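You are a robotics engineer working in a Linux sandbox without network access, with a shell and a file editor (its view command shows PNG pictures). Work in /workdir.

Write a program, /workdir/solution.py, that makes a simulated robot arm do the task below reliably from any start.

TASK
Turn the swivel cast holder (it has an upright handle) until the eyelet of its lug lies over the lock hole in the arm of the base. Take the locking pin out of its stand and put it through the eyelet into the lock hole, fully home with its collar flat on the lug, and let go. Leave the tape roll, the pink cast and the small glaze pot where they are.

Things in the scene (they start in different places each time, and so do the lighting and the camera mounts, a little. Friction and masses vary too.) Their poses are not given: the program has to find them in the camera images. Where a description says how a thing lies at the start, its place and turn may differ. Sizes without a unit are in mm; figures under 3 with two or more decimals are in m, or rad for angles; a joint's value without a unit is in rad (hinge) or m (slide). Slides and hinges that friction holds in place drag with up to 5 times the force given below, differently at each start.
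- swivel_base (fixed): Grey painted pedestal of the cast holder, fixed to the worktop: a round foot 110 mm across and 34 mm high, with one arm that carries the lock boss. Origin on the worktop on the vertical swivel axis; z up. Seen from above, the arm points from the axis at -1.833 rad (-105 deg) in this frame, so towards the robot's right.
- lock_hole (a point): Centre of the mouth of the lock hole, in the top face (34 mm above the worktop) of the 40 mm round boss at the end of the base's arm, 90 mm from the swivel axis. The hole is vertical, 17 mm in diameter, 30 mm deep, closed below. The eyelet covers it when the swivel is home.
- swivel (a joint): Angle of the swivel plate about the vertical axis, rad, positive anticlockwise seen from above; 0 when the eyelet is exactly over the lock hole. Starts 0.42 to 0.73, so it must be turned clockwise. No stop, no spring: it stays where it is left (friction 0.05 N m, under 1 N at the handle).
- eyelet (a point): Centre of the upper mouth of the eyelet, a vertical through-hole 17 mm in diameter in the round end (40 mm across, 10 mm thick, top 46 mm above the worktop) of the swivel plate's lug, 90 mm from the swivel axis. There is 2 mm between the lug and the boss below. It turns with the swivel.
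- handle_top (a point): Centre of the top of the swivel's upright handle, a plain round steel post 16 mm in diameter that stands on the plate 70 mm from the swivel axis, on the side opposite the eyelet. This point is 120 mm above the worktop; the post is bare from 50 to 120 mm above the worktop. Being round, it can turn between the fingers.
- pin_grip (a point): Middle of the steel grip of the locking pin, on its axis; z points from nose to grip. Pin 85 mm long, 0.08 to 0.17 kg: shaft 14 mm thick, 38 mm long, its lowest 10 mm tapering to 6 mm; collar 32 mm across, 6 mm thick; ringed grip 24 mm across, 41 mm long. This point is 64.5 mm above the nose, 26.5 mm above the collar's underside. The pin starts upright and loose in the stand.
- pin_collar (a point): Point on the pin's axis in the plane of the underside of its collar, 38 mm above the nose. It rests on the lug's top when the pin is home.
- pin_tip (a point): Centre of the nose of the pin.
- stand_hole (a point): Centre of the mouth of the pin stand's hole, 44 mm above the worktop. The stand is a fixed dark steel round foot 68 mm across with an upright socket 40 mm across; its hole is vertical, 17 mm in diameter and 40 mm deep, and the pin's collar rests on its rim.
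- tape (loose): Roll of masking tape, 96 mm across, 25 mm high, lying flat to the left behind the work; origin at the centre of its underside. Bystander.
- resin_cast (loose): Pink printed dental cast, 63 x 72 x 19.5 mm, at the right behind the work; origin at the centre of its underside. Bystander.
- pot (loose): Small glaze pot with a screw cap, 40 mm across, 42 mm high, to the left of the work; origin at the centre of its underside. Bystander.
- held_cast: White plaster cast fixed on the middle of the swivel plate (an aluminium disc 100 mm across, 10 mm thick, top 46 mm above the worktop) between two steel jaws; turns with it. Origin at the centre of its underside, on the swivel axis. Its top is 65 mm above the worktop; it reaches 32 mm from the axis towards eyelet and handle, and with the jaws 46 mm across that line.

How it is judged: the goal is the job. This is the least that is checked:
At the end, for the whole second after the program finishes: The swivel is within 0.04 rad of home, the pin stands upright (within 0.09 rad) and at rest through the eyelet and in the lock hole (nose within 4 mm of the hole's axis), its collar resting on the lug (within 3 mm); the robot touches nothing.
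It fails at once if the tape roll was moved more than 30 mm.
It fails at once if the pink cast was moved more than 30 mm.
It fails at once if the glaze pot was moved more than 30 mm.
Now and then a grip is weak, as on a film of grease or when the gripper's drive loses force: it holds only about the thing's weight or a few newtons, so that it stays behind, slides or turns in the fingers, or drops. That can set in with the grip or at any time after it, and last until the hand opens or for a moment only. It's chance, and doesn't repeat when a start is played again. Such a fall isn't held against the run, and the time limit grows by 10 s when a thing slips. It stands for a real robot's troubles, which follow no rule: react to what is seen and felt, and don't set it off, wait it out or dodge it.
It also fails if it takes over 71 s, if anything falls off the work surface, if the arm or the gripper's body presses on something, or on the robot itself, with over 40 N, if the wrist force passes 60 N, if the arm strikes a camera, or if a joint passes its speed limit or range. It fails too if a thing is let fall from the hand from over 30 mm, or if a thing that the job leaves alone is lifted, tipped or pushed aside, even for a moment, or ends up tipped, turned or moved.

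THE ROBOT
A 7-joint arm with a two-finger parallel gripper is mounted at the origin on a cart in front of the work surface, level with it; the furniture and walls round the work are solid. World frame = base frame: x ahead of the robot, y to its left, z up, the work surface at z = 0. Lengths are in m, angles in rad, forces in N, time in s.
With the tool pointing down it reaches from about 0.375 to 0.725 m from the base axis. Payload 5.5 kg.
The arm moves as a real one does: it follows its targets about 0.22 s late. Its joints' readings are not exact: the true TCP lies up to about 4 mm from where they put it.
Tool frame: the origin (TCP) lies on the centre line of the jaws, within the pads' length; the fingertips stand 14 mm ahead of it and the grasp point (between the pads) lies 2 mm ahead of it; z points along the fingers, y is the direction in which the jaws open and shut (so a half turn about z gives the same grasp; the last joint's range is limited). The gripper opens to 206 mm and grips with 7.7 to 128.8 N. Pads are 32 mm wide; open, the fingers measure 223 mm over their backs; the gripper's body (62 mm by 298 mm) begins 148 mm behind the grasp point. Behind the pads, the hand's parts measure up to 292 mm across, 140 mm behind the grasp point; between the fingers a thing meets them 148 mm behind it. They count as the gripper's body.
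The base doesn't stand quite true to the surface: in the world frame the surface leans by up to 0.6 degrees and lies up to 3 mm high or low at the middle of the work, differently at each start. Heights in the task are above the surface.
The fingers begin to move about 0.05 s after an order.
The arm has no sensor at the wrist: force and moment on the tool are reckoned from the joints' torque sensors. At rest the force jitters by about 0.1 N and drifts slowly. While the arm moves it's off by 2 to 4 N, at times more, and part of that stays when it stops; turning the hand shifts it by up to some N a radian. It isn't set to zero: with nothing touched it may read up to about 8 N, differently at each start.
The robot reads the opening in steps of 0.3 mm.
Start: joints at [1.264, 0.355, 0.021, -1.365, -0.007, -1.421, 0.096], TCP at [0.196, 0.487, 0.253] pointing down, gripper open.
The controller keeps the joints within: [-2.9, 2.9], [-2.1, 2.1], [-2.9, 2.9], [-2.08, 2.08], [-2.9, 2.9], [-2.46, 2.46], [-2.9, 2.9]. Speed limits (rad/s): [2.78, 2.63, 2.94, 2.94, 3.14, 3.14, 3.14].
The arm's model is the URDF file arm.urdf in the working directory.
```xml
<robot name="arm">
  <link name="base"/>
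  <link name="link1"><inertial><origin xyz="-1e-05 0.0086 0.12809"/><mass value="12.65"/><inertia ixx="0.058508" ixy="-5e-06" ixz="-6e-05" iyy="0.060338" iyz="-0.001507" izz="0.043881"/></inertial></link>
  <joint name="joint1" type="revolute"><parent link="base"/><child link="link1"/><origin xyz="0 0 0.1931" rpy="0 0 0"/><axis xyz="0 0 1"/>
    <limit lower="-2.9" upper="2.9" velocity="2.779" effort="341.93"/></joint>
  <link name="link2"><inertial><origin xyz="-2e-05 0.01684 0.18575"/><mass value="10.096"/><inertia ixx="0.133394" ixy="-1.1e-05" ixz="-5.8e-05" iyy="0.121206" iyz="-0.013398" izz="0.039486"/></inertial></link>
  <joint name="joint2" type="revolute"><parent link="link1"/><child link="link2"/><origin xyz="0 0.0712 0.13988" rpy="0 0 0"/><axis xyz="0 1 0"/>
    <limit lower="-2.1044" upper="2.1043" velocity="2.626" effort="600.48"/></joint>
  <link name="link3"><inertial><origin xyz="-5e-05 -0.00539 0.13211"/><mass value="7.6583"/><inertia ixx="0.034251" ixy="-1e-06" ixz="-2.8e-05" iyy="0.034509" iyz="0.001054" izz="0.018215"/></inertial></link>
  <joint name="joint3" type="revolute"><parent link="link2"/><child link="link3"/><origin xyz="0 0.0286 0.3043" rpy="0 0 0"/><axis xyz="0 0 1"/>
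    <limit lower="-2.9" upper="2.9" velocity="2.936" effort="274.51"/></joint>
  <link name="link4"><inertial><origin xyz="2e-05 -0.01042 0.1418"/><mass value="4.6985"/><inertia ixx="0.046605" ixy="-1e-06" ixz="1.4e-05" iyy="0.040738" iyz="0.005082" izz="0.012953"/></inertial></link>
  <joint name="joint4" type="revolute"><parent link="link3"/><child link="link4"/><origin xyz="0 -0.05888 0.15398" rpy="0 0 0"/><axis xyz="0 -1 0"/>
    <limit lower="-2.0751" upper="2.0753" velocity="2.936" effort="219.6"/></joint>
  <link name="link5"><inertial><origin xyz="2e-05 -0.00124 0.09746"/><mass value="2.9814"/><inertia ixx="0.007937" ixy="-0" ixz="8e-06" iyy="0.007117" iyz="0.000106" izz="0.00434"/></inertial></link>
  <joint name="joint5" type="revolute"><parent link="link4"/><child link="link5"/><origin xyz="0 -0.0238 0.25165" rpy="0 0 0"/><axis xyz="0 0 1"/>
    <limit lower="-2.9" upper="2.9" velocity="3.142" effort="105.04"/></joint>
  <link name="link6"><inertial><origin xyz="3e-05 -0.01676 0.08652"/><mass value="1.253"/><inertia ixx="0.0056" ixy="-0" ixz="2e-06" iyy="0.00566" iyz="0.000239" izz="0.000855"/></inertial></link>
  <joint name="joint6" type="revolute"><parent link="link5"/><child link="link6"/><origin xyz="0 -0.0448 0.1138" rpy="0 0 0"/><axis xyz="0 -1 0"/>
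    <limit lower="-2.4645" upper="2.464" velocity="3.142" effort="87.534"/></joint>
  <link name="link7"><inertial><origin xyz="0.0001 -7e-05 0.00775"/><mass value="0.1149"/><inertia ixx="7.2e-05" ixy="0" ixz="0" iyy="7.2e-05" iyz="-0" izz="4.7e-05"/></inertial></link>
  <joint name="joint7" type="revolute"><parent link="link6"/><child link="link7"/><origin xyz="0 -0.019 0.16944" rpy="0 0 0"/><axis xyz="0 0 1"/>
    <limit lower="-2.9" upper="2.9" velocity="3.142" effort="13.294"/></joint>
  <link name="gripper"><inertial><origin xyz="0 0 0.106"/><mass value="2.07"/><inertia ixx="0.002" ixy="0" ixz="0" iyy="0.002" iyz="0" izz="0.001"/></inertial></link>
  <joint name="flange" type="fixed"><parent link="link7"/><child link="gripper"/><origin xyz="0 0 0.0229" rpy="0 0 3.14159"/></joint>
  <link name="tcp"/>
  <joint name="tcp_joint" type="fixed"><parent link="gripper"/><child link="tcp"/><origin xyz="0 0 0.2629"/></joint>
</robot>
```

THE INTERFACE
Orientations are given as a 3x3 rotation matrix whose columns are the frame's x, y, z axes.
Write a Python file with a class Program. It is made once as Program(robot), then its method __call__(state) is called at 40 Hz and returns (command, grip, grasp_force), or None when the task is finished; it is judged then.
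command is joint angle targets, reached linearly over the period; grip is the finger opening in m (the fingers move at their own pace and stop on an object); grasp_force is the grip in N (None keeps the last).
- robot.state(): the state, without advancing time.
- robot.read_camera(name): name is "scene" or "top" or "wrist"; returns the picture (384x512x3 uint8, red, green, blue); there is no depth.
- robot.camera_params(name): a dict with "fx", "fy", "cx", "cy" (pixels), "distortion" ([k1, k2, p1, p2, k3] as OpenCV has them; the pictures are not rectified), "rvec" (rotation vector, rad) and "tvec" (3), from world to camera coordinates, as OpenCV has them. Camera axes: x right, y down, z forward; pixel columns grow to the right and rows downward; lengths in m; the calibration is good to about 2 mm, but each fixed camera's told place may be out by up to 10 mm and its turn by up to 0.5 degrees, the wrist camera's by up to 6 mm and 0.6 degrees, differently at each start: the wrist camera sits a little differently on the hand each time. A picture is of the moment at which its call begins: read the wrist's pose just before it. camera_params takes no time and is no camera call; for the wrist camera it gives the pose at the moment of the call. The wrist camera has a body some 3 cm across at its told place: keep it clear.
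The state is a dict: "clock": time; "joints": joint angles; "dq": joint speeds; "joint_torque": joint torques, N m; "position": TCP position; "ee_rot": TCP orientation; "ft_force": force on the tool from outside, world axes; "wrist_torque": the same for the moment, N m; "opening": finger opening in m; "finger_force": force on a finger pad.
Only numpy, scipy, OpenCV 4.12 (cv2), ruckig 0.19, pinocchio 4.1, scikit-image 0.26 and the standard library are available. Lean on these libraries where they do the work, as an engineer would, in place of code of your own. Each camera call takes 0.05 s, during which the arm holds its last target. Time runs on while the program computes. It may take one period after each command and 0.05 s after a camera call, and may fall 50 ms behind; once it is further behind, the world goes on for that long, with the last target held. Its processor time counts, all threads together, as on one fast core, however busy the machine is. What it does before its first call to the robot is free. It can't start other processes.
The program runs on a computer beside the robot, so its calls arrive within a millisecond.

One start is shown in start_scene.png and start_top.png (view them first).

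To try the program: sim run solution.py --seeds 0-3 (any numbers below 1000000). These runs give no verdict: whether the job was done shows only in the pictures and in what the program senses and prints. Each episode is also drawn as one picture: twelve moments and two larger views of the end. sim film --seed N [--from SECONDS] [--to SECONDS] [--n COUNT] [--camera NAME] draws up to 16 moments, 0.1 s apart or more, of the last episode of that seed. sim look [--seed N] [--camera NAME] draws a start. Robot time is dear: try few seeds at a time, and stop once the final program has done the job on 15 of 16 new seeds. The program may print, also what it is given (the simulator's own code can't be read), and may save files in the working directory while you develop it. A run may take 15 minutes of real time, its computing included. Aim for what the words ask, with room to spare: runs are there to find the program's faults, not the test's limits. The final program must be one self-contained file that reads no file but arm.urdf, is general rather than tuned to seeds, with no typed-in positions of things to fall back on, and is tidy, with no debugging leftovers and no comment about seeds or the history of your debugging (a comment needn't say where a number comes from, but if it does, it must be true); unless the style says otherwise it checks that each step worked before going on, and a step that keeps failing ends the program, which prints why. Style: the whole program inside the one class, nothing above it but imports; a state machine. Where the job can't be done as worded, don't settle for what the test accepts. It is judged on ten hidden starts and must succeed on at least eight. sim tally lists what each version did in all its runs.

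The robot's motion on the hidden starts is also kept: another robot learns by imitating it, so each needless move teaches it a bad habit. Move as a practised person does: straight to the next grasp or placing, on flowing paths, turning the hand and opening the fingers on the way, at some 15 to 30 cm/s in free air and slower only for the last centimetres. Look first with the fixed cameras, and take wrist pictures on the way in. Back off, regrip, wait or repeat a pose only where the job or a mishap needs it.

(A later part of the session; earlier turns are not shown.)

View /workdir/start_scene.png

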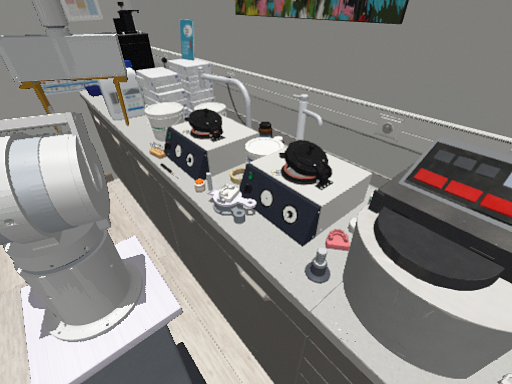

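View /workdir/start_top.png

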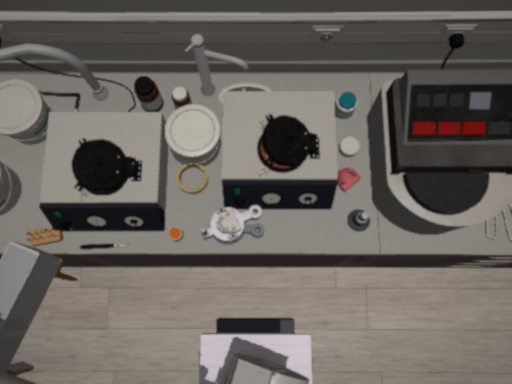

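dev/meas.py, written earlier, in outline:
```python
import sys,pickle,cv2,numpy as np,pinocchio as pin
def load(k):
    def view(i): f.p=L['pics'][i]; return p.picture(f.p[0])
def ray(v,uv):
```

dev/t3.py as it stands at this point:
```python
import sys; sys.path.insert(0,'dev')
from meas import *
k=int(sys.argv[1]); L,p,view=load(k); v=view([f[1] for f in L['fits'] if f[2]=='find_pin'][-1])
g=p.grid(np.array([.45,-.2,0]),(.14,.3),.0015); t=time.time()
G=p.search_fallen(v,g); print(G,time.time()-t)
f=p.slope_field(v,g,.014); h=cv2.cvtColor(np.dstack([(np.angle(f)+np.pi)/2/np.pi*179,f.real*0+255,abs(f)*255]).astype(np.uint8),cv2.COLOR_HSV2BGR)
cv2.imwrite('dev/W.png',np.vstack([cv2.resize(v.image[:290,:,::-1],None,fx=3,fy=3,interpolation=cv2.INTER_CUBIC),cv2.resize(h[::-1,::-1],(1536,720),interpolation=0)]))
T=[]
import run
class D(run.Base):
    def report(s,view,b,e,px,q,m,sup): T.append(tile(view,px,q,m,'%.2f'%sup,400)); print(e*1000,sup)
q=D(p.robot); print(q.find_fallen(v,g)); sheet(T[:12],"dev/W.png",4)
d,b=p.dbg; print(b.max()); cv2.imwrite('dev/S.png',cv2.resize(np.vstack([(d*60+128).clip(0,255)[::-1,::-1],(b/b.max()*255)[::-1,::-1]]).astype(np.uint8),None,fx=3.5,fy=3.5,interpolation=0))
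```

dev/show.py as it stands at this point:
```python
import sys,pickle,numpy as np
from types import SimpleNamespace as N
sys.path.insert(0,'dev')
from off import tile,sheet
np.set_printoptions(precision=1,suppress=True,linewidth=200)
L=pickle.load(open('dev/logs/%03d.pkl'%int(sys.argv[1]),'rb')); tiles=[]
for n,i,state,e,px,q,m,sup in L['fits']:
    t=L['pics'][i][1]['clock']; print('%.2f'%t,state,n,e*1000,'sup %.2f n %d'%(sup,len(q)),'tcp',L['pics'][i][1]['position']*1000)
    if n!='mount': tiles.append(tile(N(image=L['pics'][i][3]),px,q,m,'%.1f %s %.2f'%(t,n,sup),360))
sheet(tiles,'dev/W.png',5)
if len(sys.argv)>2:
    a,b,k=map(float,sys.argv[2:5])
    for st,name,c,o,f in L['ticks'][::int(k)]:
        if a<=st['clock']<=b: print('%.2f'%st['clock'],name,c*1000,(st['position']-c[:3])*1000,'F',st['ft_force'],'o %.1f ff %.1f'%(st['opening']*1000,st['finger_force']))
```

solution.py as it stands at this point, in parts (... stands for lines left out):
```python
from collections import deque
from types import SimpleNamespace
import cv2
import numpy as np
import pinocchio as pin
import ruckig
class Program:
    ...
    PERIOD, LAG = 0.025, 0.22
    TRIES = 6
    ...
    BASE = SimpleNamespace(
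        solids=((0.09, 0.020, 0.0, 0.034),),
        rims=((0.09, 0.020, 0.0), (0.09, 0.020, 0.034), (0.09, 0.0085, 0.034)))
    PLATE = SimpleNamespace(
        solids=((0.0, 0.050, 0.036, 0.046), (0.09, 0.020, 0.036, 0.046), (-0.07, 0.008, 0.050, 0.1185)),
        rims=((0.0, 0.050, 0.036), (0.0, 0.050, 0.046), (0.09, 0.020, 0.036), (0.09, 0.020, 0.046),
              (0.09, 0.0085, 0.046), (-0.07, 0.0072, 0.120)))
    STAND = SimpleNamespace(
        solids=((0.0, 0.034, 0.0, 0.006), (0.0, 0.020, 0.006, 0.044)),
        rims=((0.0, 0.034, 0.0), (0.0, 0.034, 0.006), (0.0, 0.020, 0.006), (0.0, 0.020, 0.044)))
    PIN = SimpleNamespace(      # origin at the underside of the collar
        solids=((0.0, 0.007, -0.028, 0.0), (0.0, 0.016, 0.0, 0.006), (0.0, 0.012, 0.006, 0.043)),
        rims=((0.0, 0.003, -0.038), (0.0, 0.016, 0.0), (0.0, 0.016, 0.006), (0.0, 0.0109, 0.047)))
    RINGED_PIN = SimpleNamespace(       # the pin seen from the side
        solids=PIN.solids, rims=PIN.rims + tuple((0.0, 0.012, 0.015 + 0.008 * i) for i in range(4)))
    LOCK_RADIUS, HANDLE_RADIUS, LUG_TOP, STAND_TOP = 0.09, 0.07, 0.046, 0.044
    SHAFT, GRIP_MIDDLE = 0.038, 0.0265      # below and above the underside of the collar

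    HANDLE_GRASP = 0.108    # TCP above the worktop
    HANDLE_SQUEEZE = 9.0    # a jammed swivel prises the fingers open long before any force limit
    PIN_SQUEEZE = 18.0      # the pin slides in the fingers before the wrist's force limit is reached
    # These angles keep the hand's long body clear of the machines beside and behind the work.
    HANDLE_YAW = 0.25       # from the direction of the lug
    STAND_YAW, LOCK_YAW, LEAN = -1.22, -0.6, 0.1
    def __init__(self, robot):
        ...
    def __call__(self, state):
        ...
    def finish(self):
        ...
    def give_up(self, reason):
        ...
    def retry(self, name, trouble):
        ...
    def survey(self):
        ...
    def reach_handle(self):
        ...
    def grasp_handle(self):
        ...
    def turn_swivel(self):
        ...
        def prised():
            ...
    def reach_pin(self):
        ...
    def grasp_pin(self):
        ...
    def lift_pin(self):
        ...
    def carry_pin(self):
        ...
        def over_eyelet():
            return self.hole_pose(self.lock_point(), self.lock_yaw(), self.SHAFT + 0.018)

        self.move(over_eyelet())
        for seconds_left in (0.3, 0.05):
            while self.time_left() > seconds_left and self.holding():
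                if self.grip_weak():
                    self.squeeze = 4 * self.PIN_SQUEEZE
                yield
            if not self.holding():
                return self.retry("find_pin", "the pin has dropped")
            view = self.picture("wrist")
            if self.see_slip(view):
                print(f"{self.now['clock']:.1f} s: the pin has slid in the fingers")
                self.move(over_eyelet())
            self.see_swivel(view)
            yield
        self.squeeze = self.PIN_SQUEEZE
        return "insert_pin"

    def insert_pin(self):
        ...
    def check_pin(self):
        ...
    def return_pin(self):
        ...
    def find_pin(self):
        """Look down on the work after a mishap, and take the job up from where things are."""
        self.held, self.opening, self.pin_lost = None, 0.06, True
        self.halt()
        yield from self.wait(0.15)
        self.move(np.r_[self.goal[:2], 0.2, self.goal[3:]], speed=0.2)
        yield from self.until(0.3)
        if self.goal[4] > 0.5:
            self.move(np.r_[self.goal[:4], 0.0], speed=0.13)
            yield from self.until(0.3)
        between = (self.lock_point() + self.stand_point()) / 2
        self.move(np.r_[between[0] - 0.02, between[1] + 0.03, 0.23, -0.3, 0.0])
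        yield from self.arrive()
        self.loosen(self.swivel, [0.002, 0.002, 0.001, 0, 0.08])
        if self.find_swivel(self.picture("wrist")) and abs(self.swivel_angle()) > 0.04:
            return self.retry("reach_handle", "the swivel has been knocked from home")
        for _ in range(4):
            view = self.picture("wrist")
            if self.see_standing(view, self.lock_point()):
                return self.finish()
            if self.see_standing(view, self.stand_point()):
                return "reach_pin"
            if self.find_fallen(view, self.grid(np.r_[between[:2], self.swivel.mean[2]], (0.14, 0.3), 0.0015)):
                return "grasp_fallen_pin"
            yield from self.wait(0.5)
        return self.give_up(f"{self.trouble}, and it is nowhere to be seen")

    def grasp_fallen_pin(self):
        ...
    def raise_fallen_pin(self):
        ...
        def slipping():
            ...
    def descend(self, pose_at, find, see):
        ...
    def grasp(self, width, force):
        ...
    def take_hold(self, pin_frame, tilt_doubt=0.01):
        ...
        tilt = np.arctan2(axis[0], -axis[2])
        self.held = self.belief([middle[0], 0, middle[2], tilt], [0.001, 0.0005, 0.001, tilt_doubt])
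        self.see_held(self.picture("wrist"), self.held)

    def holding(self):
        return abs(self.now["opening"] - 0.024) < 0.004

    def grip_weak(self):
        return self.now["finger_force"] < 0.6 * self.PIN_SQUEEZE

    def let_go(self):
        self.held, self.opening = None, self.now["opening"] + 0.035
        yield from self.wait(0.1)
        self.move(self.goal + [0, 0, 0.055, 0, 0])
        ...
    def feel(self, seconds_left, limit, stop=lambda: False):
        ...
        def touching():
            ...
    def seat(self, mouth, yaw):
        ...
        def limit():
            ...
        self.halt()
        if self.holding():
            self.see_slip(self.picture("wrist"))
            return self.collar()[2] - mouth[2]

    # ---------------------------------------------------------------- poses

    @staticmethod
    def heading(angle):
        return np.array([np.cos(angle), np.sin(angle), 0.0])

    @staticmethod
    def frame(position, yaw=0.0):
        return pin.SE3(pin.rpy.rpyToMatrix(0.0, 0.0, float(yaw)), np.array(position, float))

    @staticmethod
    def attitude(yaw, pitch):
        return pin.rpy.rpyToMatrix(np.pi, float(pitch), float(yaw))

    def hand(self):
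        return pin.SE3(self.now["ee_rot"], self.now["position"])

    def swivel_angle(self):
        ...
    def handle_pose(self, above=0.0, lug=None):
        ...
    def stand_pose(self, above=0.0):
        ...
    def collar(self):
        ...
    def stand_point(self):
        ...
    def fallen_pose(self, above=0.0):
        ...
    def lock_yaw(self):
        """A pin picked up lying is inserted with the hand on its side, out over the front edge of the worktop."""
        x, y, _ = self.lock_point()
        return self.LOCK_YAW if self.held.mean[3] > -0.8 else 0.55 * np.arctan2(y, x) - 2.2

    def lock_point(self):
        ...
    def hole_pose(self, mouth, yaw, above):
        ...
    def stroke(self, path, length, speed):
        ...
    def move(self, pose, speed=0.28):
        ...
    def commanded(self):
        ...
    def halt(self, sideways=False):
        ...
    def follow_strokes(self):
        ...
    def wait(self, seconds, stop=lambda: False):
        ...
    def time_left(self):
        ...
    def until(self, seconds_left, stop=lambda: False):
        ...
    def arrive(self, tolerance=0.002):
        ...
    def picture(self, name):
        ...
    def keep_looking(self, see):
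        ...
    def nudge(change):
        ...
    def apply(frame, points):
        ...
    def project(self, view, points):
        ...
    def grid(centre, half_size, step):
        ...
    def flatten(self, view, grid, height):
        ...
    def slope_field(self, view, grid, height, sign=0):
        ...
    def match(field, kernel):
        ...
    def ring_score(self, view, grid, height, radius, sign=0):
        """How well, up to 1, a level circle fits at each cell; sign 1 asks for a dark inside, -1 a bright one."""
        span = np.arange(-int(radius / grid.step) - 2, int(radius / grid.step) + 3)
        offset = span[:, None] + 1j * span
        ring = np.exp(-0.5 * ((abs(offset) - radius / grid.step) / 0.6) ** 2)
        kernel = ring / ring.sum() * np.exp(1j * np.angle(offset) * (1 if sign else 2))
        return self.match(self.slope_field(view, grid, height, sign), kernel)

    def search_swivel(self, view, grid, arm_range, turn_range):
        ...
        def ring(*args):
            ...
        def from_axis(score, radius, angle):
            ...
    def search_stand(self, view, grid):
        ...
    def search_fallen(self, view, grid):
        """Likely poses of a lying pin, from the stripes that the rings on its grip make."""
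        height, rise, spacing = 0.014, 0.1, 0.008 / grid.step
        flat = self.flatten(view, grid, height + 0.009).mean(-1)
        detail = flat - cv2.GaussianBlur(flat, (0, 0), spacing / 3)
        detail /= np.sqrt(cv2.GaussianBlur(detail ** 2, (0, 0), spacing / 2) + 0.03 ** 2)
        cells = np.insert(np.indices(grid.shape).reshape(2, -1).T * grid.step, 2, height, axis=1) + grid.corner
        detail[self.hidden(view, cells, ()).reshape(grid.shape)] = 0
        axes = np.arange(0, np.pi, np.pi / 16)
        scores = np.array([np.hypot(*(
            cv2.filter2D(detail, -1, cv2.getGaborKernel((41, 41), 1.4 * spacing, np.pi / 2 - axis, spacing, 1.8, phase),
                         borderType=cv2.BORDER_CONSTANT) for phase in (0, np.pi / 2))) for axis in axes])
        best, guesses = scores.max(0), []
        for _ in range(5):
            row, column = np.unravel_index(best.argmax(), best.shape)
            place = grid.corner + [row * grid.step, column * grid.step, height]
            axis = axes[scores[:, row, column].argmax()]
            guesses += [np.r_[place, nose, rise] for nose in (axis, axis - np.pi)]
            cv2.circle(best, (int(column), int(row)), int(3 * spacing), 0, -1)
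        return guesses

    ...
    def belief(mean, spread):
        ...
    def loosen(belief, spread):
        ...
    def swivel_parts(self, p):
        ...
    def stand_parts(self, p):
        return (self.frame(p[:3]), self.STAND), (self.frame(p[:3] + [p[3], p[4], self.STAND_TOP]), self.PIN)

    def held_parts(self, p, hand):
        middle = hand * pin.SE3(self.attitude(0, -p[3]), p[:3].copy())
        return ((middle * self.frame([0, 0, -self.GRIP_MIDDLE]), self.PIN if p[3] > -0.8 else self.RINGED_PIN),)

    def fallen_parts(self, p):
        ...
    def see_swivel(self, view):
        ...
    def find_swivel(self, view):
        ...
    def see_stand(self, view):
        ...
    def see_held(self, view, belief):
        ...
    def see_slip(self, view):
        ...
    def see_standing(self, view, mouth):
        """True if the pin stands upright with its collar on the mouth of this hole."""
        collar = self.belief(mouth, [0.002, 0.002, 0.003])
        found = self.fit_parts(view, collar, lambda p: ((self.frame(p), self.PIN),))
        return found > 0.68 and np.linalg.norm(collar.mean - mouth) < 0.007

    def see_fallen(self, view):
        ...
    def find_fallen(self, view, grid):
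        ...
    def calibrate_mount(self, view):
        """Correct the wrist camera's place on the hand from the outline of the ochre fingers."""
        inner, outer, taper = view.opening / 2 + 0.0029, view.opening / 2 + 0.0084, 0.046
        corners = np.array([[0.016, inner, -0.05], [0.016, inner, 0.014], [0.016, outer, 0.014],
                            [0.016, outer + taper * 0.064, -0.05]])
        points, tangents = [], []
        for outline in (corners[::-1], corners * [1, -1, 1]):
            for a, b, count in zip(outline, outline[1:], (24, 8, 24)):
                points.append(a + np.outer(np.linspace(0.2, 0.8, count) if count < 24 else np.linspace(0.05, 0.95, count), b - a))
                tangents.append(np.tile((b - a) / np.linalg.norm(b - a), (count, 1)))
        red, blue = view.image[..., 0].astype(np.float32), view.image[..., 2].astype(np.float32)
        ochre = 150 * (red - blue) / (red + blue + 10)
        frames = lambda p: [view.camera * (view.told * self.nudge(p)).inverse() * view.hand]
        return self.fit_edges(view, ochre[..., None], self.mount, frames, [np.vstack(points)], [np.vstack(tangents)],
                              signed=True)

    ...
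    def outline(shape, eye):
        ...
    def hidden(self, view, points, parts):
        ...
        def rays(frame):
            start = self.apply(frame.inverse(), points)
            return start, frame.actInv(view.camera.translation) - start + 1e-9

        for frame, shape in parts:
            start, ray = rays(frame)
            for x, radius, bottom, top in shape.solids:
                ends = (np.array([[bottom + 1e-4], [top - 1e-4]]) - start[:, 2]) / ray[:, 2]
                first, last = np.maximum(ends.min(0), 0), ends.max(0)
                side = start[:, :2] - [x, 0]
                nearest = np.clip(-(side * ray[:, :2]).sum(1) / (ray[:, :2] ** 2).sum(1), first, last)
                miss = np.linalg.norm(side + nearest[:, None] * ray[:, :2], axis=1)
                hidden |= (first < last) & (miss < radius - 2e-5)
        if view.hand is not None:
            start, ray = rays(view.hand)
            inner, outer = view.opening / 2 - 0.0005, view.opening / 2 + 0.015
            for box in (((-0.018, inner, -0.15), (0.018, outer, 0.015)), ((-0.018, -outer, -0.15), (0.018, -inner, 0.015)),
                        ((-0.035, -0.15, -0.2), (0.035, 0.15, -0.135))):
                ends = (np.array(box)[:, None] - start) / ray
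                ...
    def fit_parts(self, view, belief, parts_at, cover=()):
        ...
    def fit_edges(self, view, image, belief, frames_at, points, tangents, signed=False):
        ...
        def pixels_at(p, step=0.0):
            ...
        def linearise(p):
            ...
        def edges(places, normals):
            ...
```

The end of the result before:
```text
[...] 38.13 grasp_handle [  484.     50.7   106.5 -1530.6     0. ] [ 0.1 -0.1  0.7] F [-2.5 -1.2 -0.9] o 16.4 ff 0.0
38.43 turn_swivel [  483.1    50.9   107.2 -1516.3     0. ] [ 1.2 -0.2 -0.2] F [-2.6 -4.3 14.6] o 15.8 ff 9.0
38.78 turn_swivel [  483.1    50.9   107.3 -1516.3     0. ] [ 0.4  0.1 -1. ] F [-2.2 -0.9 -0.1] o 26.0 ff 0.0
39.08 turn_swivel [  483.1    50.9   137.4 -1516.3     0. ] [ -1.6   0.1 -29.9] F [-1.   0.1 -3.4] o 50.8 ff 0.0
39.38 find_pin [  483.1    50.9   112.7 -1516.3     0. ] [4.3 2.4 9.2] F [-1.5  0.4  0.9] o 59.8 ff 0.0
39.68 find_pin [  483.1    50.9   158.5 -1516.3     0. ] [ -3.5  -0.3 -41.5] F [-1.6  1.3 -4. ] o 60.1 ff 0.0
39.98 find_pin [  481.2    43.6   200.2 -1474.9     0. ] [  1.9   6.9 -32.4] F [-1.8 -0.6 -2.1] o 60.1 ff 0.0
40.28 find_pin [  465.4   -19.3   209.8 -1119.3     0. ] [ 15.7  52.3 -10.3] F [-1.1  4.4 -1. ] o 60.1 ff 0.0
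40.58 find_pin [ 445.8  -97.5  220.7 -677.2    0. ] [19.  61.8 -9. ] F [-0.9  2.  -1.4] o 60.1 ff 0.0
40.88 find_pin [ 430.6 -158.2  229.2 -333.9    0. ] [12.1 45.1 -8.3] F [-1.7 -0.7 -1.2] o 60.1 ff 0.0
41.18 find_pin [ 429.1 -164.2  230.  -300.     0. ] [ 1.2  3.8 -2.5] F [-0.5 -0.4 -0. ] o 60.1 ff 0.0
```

```bash
cd /workdir && cat > dev/t4.py <<'E'
import sys; sys.path.insert(0,'dev')
from meas import *
import run
np.set_printoptions(precision=1,suppress=True)
T=[]
class D(run.Base):
    def report(s,view,b,e,px,q,m,sup): T.append(tile(view,px,q,m,'%.2f'%sup,400)); print(e*1000,sup)
L,p,view=load(22); q=D(p.robot)
ids=[f[1] for f in L['fits'] if f[2]=='check_pin']
for i in (ids[0],ids[-1],ids[-1]+1):
  v=view(i)
  for sh in (q.PIN,q.RINGED_PIN):
    q.fit_parts(v,q.belief([.4502,-.1005,.0447],[.002,.002,.003]),lambda x:((q.frame(x),sh),))
sheet(T,'dev/W.png',3)
E
python dev/t4.py
```

View /workdir/dev/W.png

```text
[ 450.2 -100.    44.7] 0.5534883720930233
[450.4 -99.8  45.3] 0.5518394648829431
[ 450.2 -100.    44.9] 0.6214953271028038
[450.2 -99.9  45.1] 0.5973154362416108
[ 451.2 -104.7   43.7] 0.9519230769230769
[ 451.4 -105.    44. ] 0.7771739130434783
```

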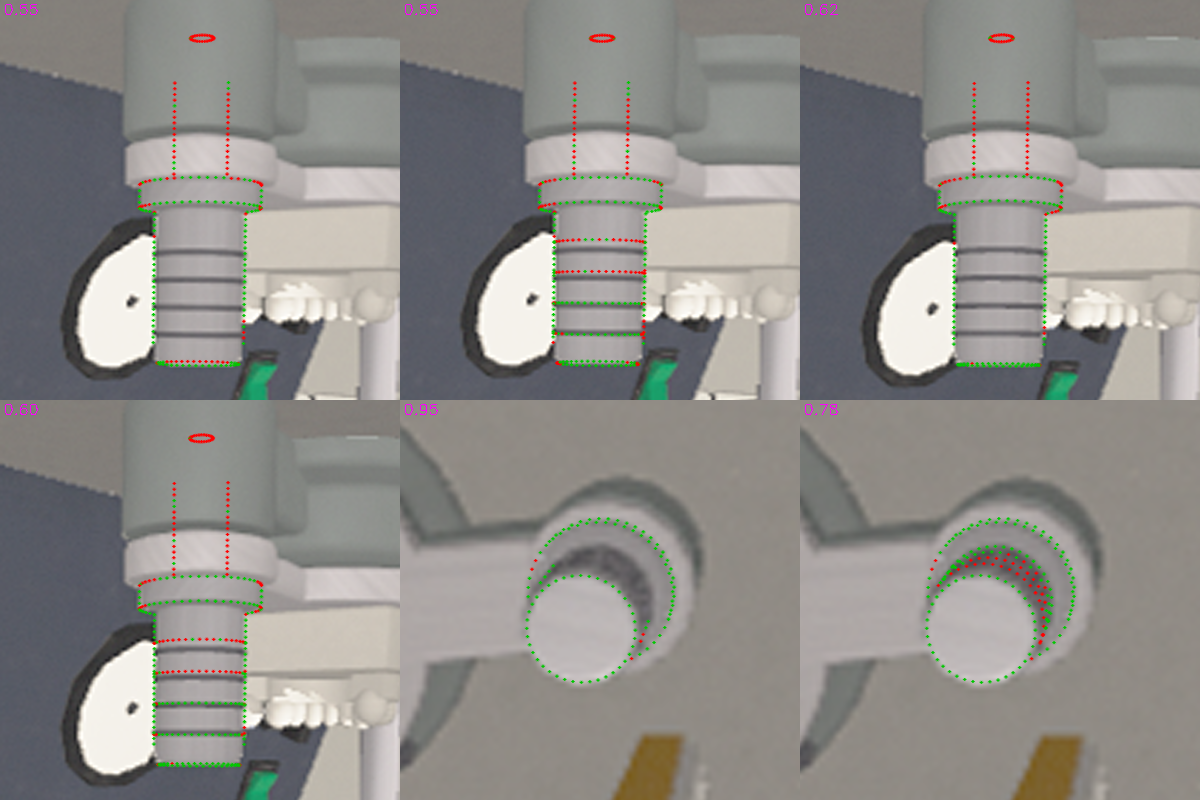

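```bash
cd /workdir && cat > dev/t5.py <<'E'
import sys; sys.path.insert(0,'dev')
from meas import *
L,p,view=load(22)
ids=[f[1] for f in L['fits'] if f[2]=='check_pin']
for i in (ids[0],ids[-1]):
    v=view(i); c=np.array([.4502,-.1,.0449]); d=v.camera.translation-c; d[2]=0; d/=np.linalg.norm(d)
    zs=np.arange(0.008,.05,.0001); uv=p.project(v,c+d*.012+np.outer(zs,[0,0,1])).astype(np.float32)
    g=cv2.cvtColor(v.image,cv2.COLOR_RGB2GRAY).astype(np.float32)
    pr=cv2.remap(g,uv[None],None,cv2.INTER_CUBIC)[0]
    print([(round(zs[i]*1000,1),round(float(pr[i]))) for i in range(10,len(zs)-10) if pr[i]==pr[i-10:i+10].min() and pr[i]<pr[i-10:i+10].max()-15])
E
python dev/t5.py
```

```text
[(np.float64(17.9), 69), (np.float64(25.0), 68), (np.float64(32.0), 73), (np.float64(39.0), 68), (np.float64(47.5), 52)]
[(np.float64(17.7), 69), (np.float64(24.7), 60), (np.float64(31.7), 71), (np.float64(38.7), 72), (np.float64(47.7), 52)]
```

```bash
cd /workdir && python - <<'E'
s=open('solution.py').read()
def rep(a,b):
    global s
    assert s.count(a)==1,(s.count(a),a)
    s=s.replace(a,b)
rep("""        solids=PIN.solids, rims=PIN.rims + tuple((0.0, 0.012, 0.015 + 0.008 * i) for i in range(4)))
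""","""        solids=PIN.solids, rims=PIN.rims + tuple((0.0, 0.012, height) for height in (0.018, 0.025, 0.032, 0.039)))
    SEATED_PIN = SimpleNamespace(solids=PIN.solids[1:], rims=PIN.rims[1:])      # its shaft hidden in a hole
""")
rep("self.frame(p), self.PIN),))","self.frame(p), self.SEATED_PIN),))")
rep("self.STAND_TOP]), self.PIN)","self.STAND_TOP]), self.SEATED_PIN)")
rep("0.014, 0.1, 0.008 / grid.step","0.014, 0.1, 0.007 / grid.step")
rep("""        self.held, self.opening, self.pin_lost = None, 0.06, True
        self.halt()
        yield from self.wait(0.15)
""","""        self.held, self.opening, self.pin_lost = None, 0.06, True
        yield from self.wait(0.15)
""")
rep("""        self.loosen(self.swivel, [0.002, 0.002, 0.001, 0, 0.08])
        if self.find_swivel(self.picture("wrist")) and abs(self.swivel_angle()) > 0.04:
            return self.retry("reach_handle", "the swivel has been knocked from home")
        for _ in range(4):
            view = self.picture("wrist")
            if self.see_standing(view, self.lock_point()):
                return self.finish()
            if self.see_standing(view, self.stand_point()):
""","""        view = self.picture("wrist")
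        if self.see_standing(view, self.lock_point()):
            return self.finish()
        self.loosen(self.swivel, [0.002, 0.002, 0.001, 0, 0.08])
        if self.find_swivel(view) and abs(self.swivel_angle()) > 0.04:
            return self.retry("reach_handle", "the swivel has been knocked from home")
        for _ in range(4):
            view = self.picture("wrist")
            if self.see_standing(view, self.stand_point()):
""")
rep("""        return ((middle * self.frame([0, 0, -self.GRIP_MIDDLE]), self.PIN if p[3] > -0.8 else self.RINGED_PIN),)
""","""        shape = self.RINGED_PIN if self.held_crosswise() else self.PIN
        return ((middle * self.frame([0, 0, -self.GRIP_MIDDLE]), shape),)
""")
rep("""        return self.LOCK_YAW if self.held.mean[3] > -0.8 else 0.55 * np.arctan2(y, x) - 2.2
""","""        return 0.55 * np.arctan2(y, x) - 2.2 if self.held_crosswise() else self.LOCK_YAW
""")
rep("""    def grip_weak(self):
""","""    def held_crosswise(self):
        return abs(self.held.mean[3]) > np.pi / 4

    def grip_weak(self):
""")
rep("""            for a, b, count in zip(outline, outline[1:], (24, 8, 24)):
                points.append(a + np.outer(np.linspace(0.2, 0.8, count) if count < 24 else np.linspace(0.05, 0.95, count), b - a))
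""","""            for a, b, count, margin in zip(outline, outline[1:], (24, 8, 24), (0.05, 0.2, 0.05)):
                points.append(a + np.outer(np.linspace(margin, 1 - margin, count), b - a))
""")
rep("""    @staticmethod
    def match(field, kernel):
        return sum(cv2.filter2D(part(field).copy(), -1, part(kernel), borderType=cv2.BORDER_CONSTANT)
                   for part in (np.real, np.imag))

""","")
rep("""        return self.match(self.slope_field(view, grid, height, sign), kernel)
""","""        field = self.slope_field(view, grid, height, sign)
        return sum(cv2.filter2D(part(field).copy(), -1, part(kernel), borderType=cv2.BORDER_CONSTANT)
                   for part in (np.real, np.imag))
""")
rep("""        axes = np.arange(0, np.pi, np.pi / 16)
        scores = np.array([np.hypot(*(
            cv2.filter2D(detail, -1, cv2.getGaborKernel((41, 41), 1.4 * spacing, np.pi / 2 - axis, spacing, 1.8, phase),
                         borderType=cv2.BORDER_CONSTANT) for phase in (0, np.pi / 2))) for axis in axes])
""","""
        def stripes(axis, phase):
            kernel = cv2.getGaborKernel((41, 41), 1.4 * spacing, np.pi / 2 - axis, spacing, 1.8, phase)
            return cv2.filter2D(detail, -1, kernel, borderType=cv2.BORDER_CONSTANT)

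        axes = np.arange(0, np.pi, np.pi / 16)
        scores = np.array([np.hypot(stripes(axis, 0), stripes(axis, np.pi / 2)) for axis in axes])
""")
rep("""            for box in (((-0.018, inner, -0.15), (0.018, outer, 0.015)), ((-0.018, -outer, -0.15), (0.018, -inner, 0.015)),
""","""            for box in (((-0.018, inner, -0.15), (0.018, outer, 0.015)),
                        ((-0.018, -outer, -0.15), (0.018, -inner, 0.015)),
""")
open('solution.py','w').write(s)
E
python dev/mk.py dev/drop.py
cat > dev/t3.py <<'E'
import sys; sys.path.insert(0,'dev')
from meas import *
import run
np.set_printoptions(precision=1,suppress=True,linewidth=200)
for k in map(int,sys.argv[1:]):
    L,p,view=load(k); v=view([f[1] for f in L['fits'] if f[2]=='find_pin' and len(f[3])==5 and f[0]=='other'][0])
    g=p.grid(np.array([.45,-.2,0]),(.14,.3),.0015); T=[]; R=[]
    class D(run.Base):
        def report(s,view,b,e,px,q,m,sup): T.append((sup,tile(view,px,q,m,'%.2f'%sup,300))); R.append(sup)
    q=D(p.robot); print(q.find_fallen(v,g), q.fallen.mean*1000, np.round(np.array(R)*100))
    sheet([t[1] for t in sorted(T,key=lambda t:-t[0])[:8]],"dev/W.png",4)
E
python dev/t3.py 21 22; awk 'length>120' solution.py
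```

```text
True [ 438.1 -230.1   15.6 1002.4   91.6] [45. 71. 73. 44. 44. 42. 39. 33. 28. 35. 35. 40. 29. 31. 34. 38. 33. 24. 28. 31. 43. 26. 22. 19. 31. 31. 35. 38. 37. 37.]
True [ 426.2 -192.1   15.4  207.3   97.2] [52. 73. 73. 45. 48. 54. 37. 30. 32. 41. 40. 45. 31. 32. 39. 33. 39. 25. 32. 24. 25. 30. 30. 44. 35. 35. 38. 33. 37. 40.]
```

```bash
cd /workdir && cat > dev/drop2.py <<'E'
    def tamper(self,r):
        if self.running.__name__=='carry_pin' and not hasattr(self,'t0'):
            self.t0=self.now['clock']+np.random.default_rng(int(self.stand.mean[0]*1e6)).uniform(.35,1.0)
        if hasattr(self,'t0') and self.t0<self.now['clock']<self.t0+.2: return r[0],.032,r[2]
        return r
E
python dev/mk.py dev/drop2.py; sim run dev/run.py --seeds 210-212
```

```text
seed 210: ran (8.97 s, 0.15 s of it while the program computed)
  peaks (forces smoothed over 0.04 s; joint_speed as a share of its limit): {'wrist_N': 25.72, 'joint_speed': 0.28}
  printed:
    4.5 s: the swivel sticks 0.28 rad from home; going to grasp_handle
    Stopped: the swivel sticks 0.28 rad from home against a sound grip: something blocks it, and it is not forced
    log dev/logs/023.pkl
seed 211: ran (27.03 s, 0.81 s of it while the program computed)
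  peaks (forces smoothed over 0.04 s; joint_speed as a share of its limit): {'wrist_N': 19.28, 'joint_speed': 0.55}
  printed:
    9.3 s: the pin has dropped; going to find_pin
    Done: the swivel is home and locked.
    log dev/logs/025.pkl
seed 212: stopped at 16.92 s: the force at the wrist passed 60 N (16.92 s, 0.72 s of it while the program computed)
  peaks (forces smoothed over 0.04 s; joint_speed as a share of its limit): {'wrist_N': 62.93, 'joint_speed': 0.62}
  printed:
    4.8 s: the swivel is -0.021 rad from home; going to turn_swivel
    10.1 s: the pin has dropped; going to find_pin
seed 210 drawn, picture: /workdir/pics/film_34_210.png
seed 211 drawn, picture: /workdir/pics/film_34_211.png
seed 212 drawn, picture: /workdir/pics/film_34_212.png
3 run
```

View /workdir/pics/film_34_210.png

View /workdir/pics/film_34_212.png

```bash
cd /workdir && python dev/show.py 23 3 9 3 | cut -c1-170
```

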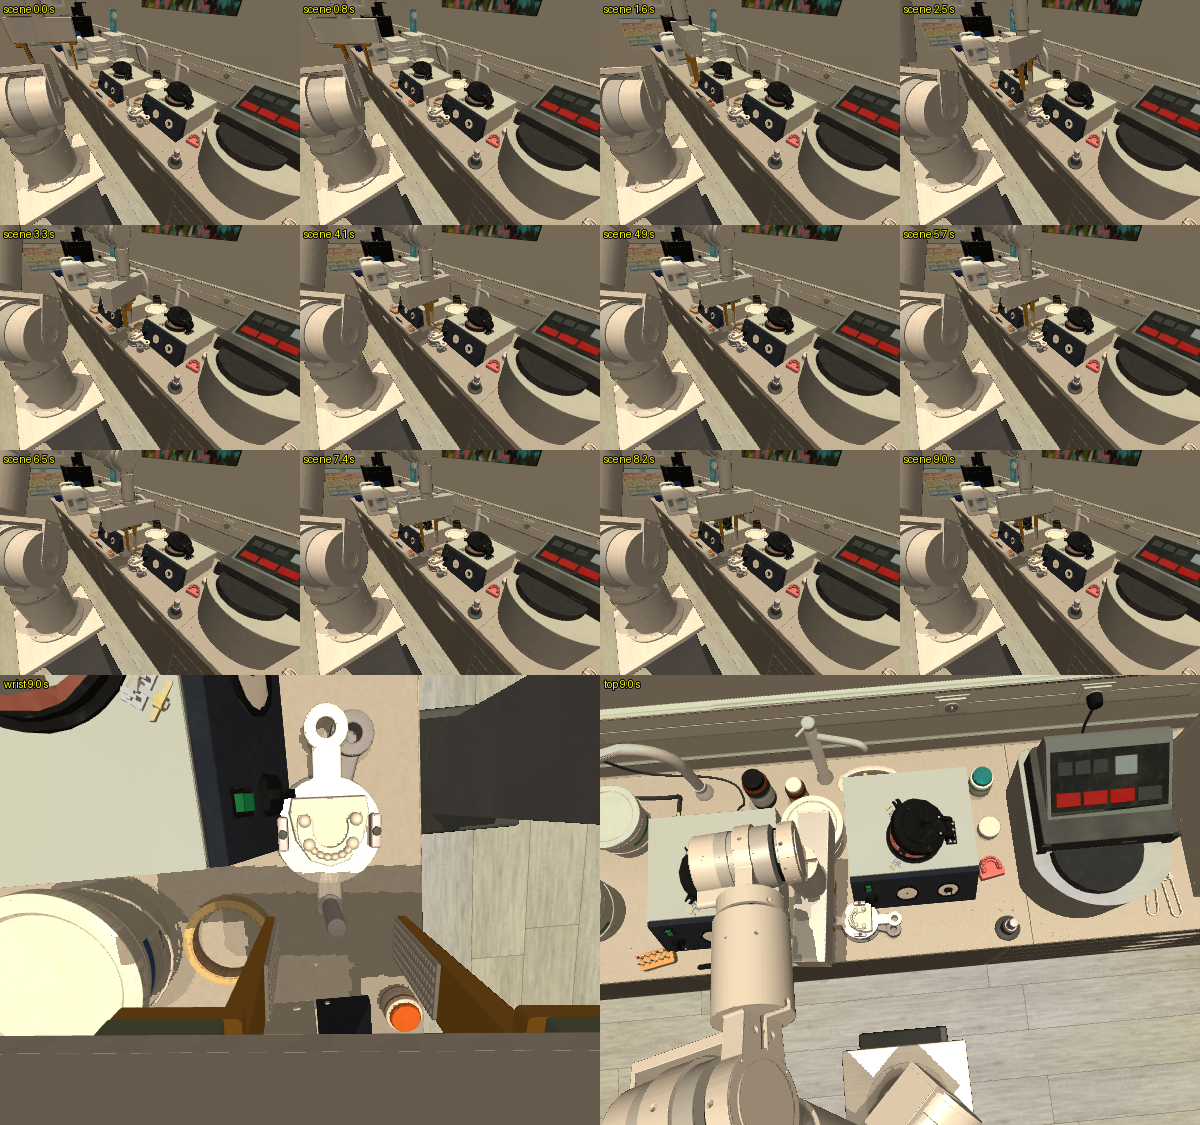

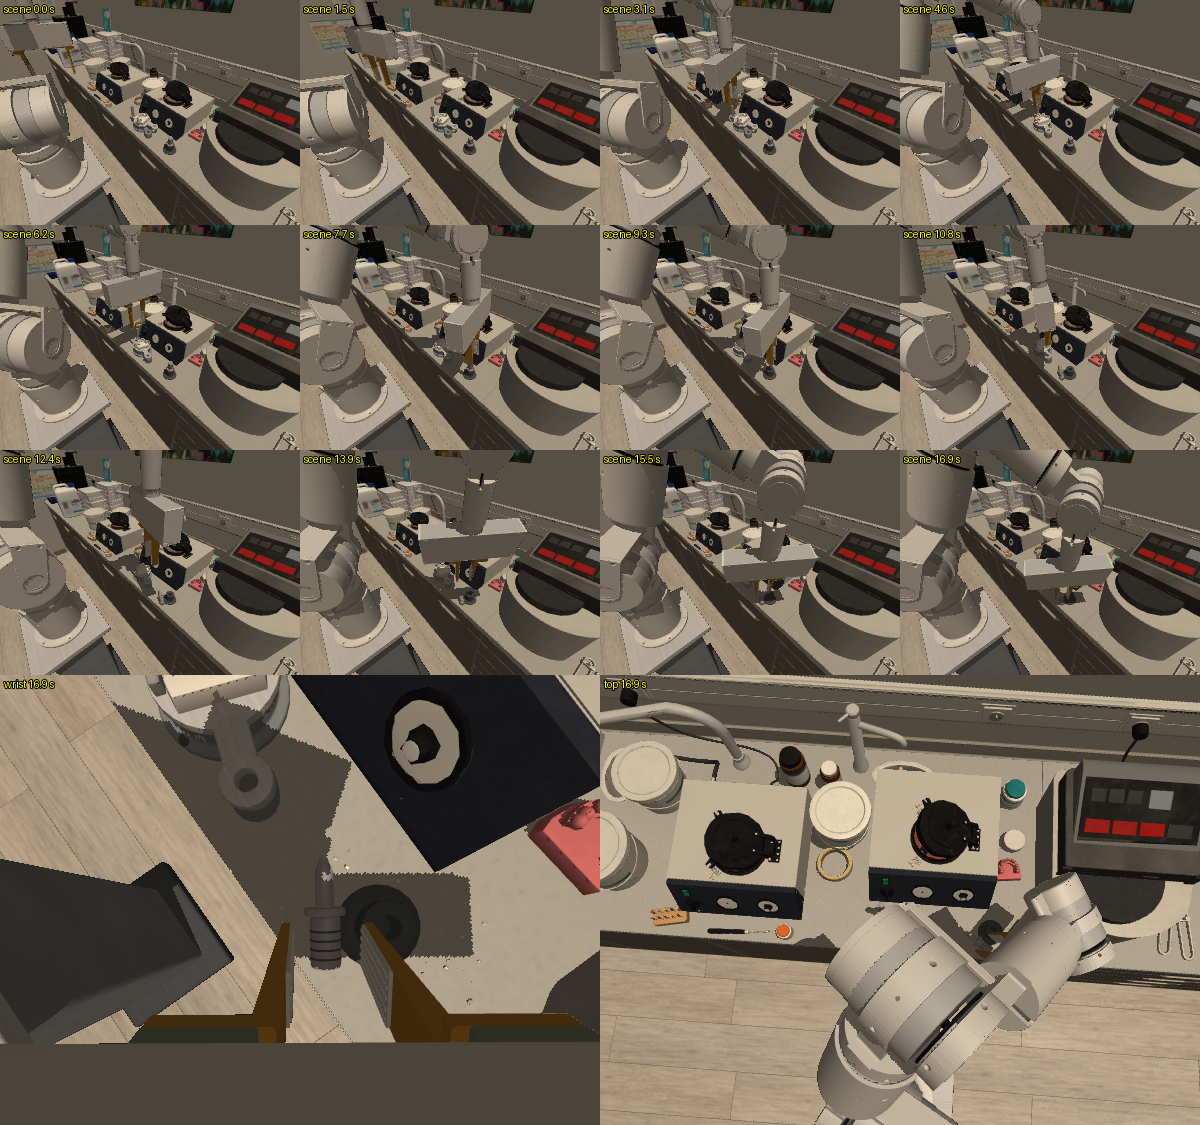

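```text
0.00 survey mount [-3.8 -2.7 -3.7 -0.8 -1.6  4.7] sup 1.00 n 112 tcp [195.4 486.9 252.1]
1.43 reach_handle mount [-3.6 -2.9 -3.7 -1.5 -1.5  5.7] sup 1.00 n 112 tcp [314.7 332.2 233.7]
2.38 reach_handle swivel [  479.3    77.5    -1.1 -1911.9 -1390.8] sup 0.74 n 390 tcp [455.7 146.5 208. ]
2.75 reach_handle swivel [  478.9    78.3    -1.3 -1910.8 -1389.9] sup 0.69 n 393 tcp [466.8 139.2 172.6]
4.45 turn_swivel swivel [  477.2    78.5    -1.5 -1911.  -1629.6] sup 0.62 n 346 tcp [488.  146.8 103.4]
6.67 turn_swivel swivel [  477.     78.8    -1.7 -1910.9 -1628.8] sup 0.65 n 356 tcp [488.2 144.8 106.4]
3.02 grasp_handle [  466.3   147.1   109.1 -1139.9     0. ] [-0.5 -2.4 23.2] F [-2.6 -4.4 -0.2] o 41.6 ff 0.0
3.10 grasp_handle [  466.3   147.1   106.9 -1139.9     0. ] [ 0.2 -0.5 17.8] F [-0.4 -3.1  1.2] o 38.9 ff 0.0
3.17 grasp_handle [  466.3   147.1   106.7 -1139.9     0. ] [ 0.2  0.2 11. ] F [-0.6 -3.1  1.4] o 38.3 ff 0.0
3.25 grasp_handle [  466.3   147.1   106.7 -1139.9     0. ] [-0.5 -0.1  5.5] F [-0.6 -2.4  0.8] o 38.0 ff 0.0
3.33 grasp_handle [  466.3   147.1   106.7 -1139.9     0. ] [-0.8 -0.5  2.5] F [-0.9 -3.7  1.6] o 38.0 ff 0.0
3.40 grasp_handle [  466.3   147.1   106.7 -1139.9     0. ] [-0.2 -0.5  1.4] F [-0.7 -3.9  2.4] o 36.2 ff 0.0
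3.48 grasp_handle [  466.3   147.1   106.7 -1139.9     0. ] [ 0.5 -0.2  1.2] F [-1.5 -4.9  1.7] o 22.1 ff 0.0
3.55 turn_swivel [  466.4   147.2   107.8 -1141.7     0. ] [ 0.6 -0.2 -0. ] F [-2.4 -5.6  5.1] o 15.8 ff 10.2
3.62 turn_swivel [  468.2   147.5   107.8 -1167.8     0. ] [-1.2 -0.4 -0.1] F [-2.2 -5.4  8.9] o 15.8 ff 8.9
3.70 turn_swivel [  473.    148.    107.8 -1237.      0. ] [-6.  -1.  -0.1] F [-2.1 -6.   9.6] o 15.8 ff 9.0
3.77 turn_swivel [  479.    148.3   107.8 -1322.3     0. ] [-12.   -1.   -0.6] F [ -1.9 -13.3  17.3] o 15.8 ff 9.0
3.85 turn_swivel [  485.    148.    107.8 -1408.      0. ] [-16.1   0.2  -1.4] F [ -1.3 -15.7  13.9] o 15.8 ff 9.0
3.92 turn_swivel [  490.9   147.2   107.8 -1493.7     0. ] [-18.5   1.4  -1.6] F [ -4.7 -14.3  13.3] o 15.8 ff 9.0
4.00 turn_swivel [  496.7   146.    107.8 -1578.2     0. ] [-19.    2.9  -1.6] F [ -3.9 -12.5   6.2] o 15.8 ff 9.0
4.08 turn_swivel [  500.9   144.7   107.8 -1640.9     0. ] [-18.1   4.   -1.8] F [-20.5  -9.4  21. ] o 16.1 ff 9.6
4.15 turn_swivel [  485.6   148.4   105.5 -1657.4     0. ] [0. 0. 0.] F [-20.9  -5.7  19.2] o 20.9 ff 9.2
4.22 turn_swivel [  485.6   148.4   105.5 -1657.4     0. ] [ 4.9 -0.6 -0.5] F [-19.8  -5.5  18.2] o 30.8 ff 8.9
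4.30 turn_swivel [  485.6   148.4   105.5 -1657.4     0. ] [ 7.7 -1.6 -0.9] F [-2.8 -3.6  0.1] o 41.0 ff 0.0
4.38 turn_swivel [  485.6   148.4   105.5 -1657.4     0. ] [ 6.1 -1.7 -1. ] F [-2.3 -2.9 -0.4] o 44.3 ff 0.0
4.45 grasp_handle [  485.6   148.4   105.5 -1657.3     0. ] [ 2.4 -1.6 -2.1] F [-1.3 -3.7  0.6] o 44.9 ff 0.0
4.58 grasp_handle [  485.6   148.4   105.5 -1652.2     0. ] [-1.  -0.9 -3. ] F [-0.9 -2.7  0.1] o 43.1 ff 0.0
4.65 grasp_handle [  485.3   148.4   105.6 -1635.4     0. ] [-0.5 -0.4 -2.4] F [-0.9 -3.1 -0.4] o 39.2 ff 0.0
4.72 grasp_handle [  485.    148.4   105.7 -1615.7     0. ] [ 0.2 -0.  -1.6] F [-2.8 -4.2 -0.6] o 38.3 ff 0.0
4.80 grasp_handle [  484.7   148.4   105.7 -1595.9     0. ] [ 1.1  0.3 -0.7] F [-2.8 -4.8 -0.8] o 38.0 ff 0.0
4.88 grasp_handle [  484.4   148.4   105.8 -1576.2     0. ] [1.7 0.5 0.1] F [-2.8 -3.4 -0.8] o 38.0 ff 0.0
4.95 grasp_handle [  484.1   148.4   105.9 -1556.5     0. ] [ 1.8 -0.2  0.7] F [-1.5 -1.9  1.1] o 38.0 ff 0.0
5.03 grasp_handle [  483.8   148.4   106.  -1536.7     0. ] [ 1.3 -0.2  0.7] F [-1.2 -2.8  0.4] o 38.0 ff 0.0
5.10 grasp_handle [  483.5   148.4   106.  -1517.      0. ] [0.7 1.2 0.3] F [-1.  -3.   0.4] o 38.0 ff 0.0
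5.17 grasp_handle [  483.2   148.4   106.1 -1497.2     0. ] [ 0.3  2.3 -0.1] F [-0.8 -3.3 -0.4] o 38.0 ff 0.0
5.25 grasp_handle [  482.9   148.4   106.2 -1477.5     0. ] [ 0.4  2.2 -0.2] F [-0.4 -3.3 -0.4] o 38.0 ff 0.0
5.33 grasp_handle [  482.5   148.4   106.2 -1457.8     0. ] [ 0.6  1.5 -0.2] F [ 0.1 -3.7 -0. ] o 38.0 ff 0.0
5.40 grasp_handle [  482.2   148.4   106.3 -1438.      0. ] [ 0.8  0.8 -0.1] F [-1.1 -3.4  0.6] o 38.0 ff 0.0
5.47 grasp_handle [  481.9   148.4   106.4 -1418.3     0. ] [ 0.9  0.3 -0.2] F [-1.6 -2.8  0.2] o 38.0 ff 0.0
5.55 grasp_handle [  481.6   148.4   106.5 -1398.6     0. ] [ 0.9  0.1 -0.2] F [-0.9 -2.7 -0.5] o 38.0 ff 0.0
5.62 grasp_handle [  481.4   148.4   106.5 -1383.2     0. ] [ 0.9  0.  -0.2] F [-1.2 -3.  -1.1] o 38.0 ff 0.0
5.70 grasp_handle [  481.3   148.4   106.5 -1379.6     0. ] [ 0.6 -0.  -0.1] F [-0.9 -2.4 -1.1] o 38.0 ff 0.0
5.78 grasp_handle [  481.3   148.4   106.5 -1379.6     0. ] [ 0.3  0.  -0.1] F [-1.3 -2.8 -0. ] o 38.0 ff 0.0
5.85 grasp_handle [  481.3   148.4   106.5 -1379.6     0. ] [ 0.1  0.1 -0. ] F [-0.8 -2.8 -0.9] o 32.6 ff 0.0
5.92 grasp_handle [  481.3   148.4   106.5 -1379.6     0. ] [0.  0.1 0. ] F [-0.7 -3.1 -1.3] o 16.4 ff 1.3
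6.00 turn_swivel [  481.8   148.3   106.6 -1385.6     0. ] [-0.4  0.2  0. ] F [ 0.5 -1.4 -1.5] o 15.8 ff 9.8
6.08 turn_swivel [  484.6   148.1   106.6 -1426.6     0. ] [-3.2  0.4 -0. ] F [ 0.3 -1.2  0.4] o 15.8 ff 8.9
6.15 turn_swivel [  490.    147.3   106.6 -1504.8     0. ] [-8.7  1.2 -0. ] F [ 0.1 -1.   0.2] o 15.8 ff 9.0
6.22 turn_swivel [  495.7   146.    106.6 -1588.3     0. ] [-13.9   2.5   0. ] F [-4.2 -1.9 -5.4] o 15.8 ff 9.0
6.30 turn_swivel [  499.6   144.8   106.6 -1645.7     0. ] [-16.8   3.4  -0.1] F [-15.7  -6.1   5. ] o 15.8 ff 9.0
6.38 turn_swivel [  484.7   147.8   106.4 -1659.      0. ] [0. 0. 0.] F [-22.4  -3.1   8.2] o 19.1 ff 9.2
6.45 turn_swivel [  484.7   147.8   106.4 -1659.      0. ] [ 5.3 -0.6  0. ] F [-19.9  -0.7   6.1] o 29.9 ff 8.9
6.53 turn_swivel [  484.7   147.8   106.4 -1659.      0. ] [ 8.3 -2.   0.2] F [-2.8 -4.  -1.7] o 40.4 ff 0.0
6.60 turn_swivel [  484.7   147.8   106.4 -1659.      0. ] [ 7.  -3.3  0.8] F [-0.7 -4.  -0.2] o 44.0 ff 0.0
6.67 turn_swivel [  484.7   147.8   106.4 -1659.      0. ] [ 3.5 -3.  -0. ] F [-1.1 -4.5  0.4] o 44.9 ff 0.0
6.80 turn_swivel [  484.7   147.8   106.4 -1659.      0. ] [-0.3 -1.4 -1.1] F [-1.4 -4.2  1.1] o 46.9 ff 0.0
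6.88 turn_swivel [  484.7   147.8   106.8 -1659.      0. ] [-0.4 -0.6 -1.4] F [-2.  -3.9  1.4] o 60.7 ff 0.0
6.95 turn_swivel [  484.7   147.8   109.8 -1659.      0. ] [-0.3 -0.4 -4.2] F [-2.4 -3.8  0.7] o 75.3 ff 0.0
7.03 turn_swivel [  484.7   147.8   117.3 -1659.      0. ] [ -0.2  -0.5 -11.5] F [-2.4 -3.6  0.5] o 78.9 ff 0.0
7.10 turn_swivel [  484.7   147.8   128.4 -1659.      0. ] [  0.1  -0.6 -21.7] F [-2.6 -3.5 -0.4] o 79.5 ff 0.0
7.17 turn_swivel [  484.7   147.8   140.7 -1659.      0. ] [ -0.9  -0.1 -31. ] F [-1.2 -4.4 -2.8] o 79.8 ff 0.0
7.25 turn_swivel [  484.7   147.8   151.6 -1659.      0. ] [ -2.4   0.6 -34.9] F [-3.5 -4.5 -3.7] o 79.8 ff 0.0
7.33 turn_swivel [  484.7   147.8   158.6 -1659.      0. ] [ -1.2   0.5 -31.1] F [-2.5 -5.3 -2.2] o 79.8 ff 0.0
7.40 turn_swivel [  484.7   147.8   161.1 -1659.      0. ] [  0.9   1.  -21.6] F [-2.9 -3.6 -0.3] o 79.8 ff 0.0
7.47 turn_swivel [  484.7   147.8   161.4 -1659.      0. ] [  2.5   1.5 -11.4] F [-3.2 -3.  -0.5] o 79.8 ff 0.0
7.55 turn_swivel [  484.7   147.8   161.4 -1659.      0. ] [ 2.9  1.6 -4.7] F [-2.1 -3.  -0.6] o 79.8 ff 0.0
7.62 turn_swivel [  484.7   147.8   161.4 -1659.      0. ] [ 2.   1.2 -1.8] F [-2.3 -1.7 -0.9] o 79.8 ff 0.0
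```

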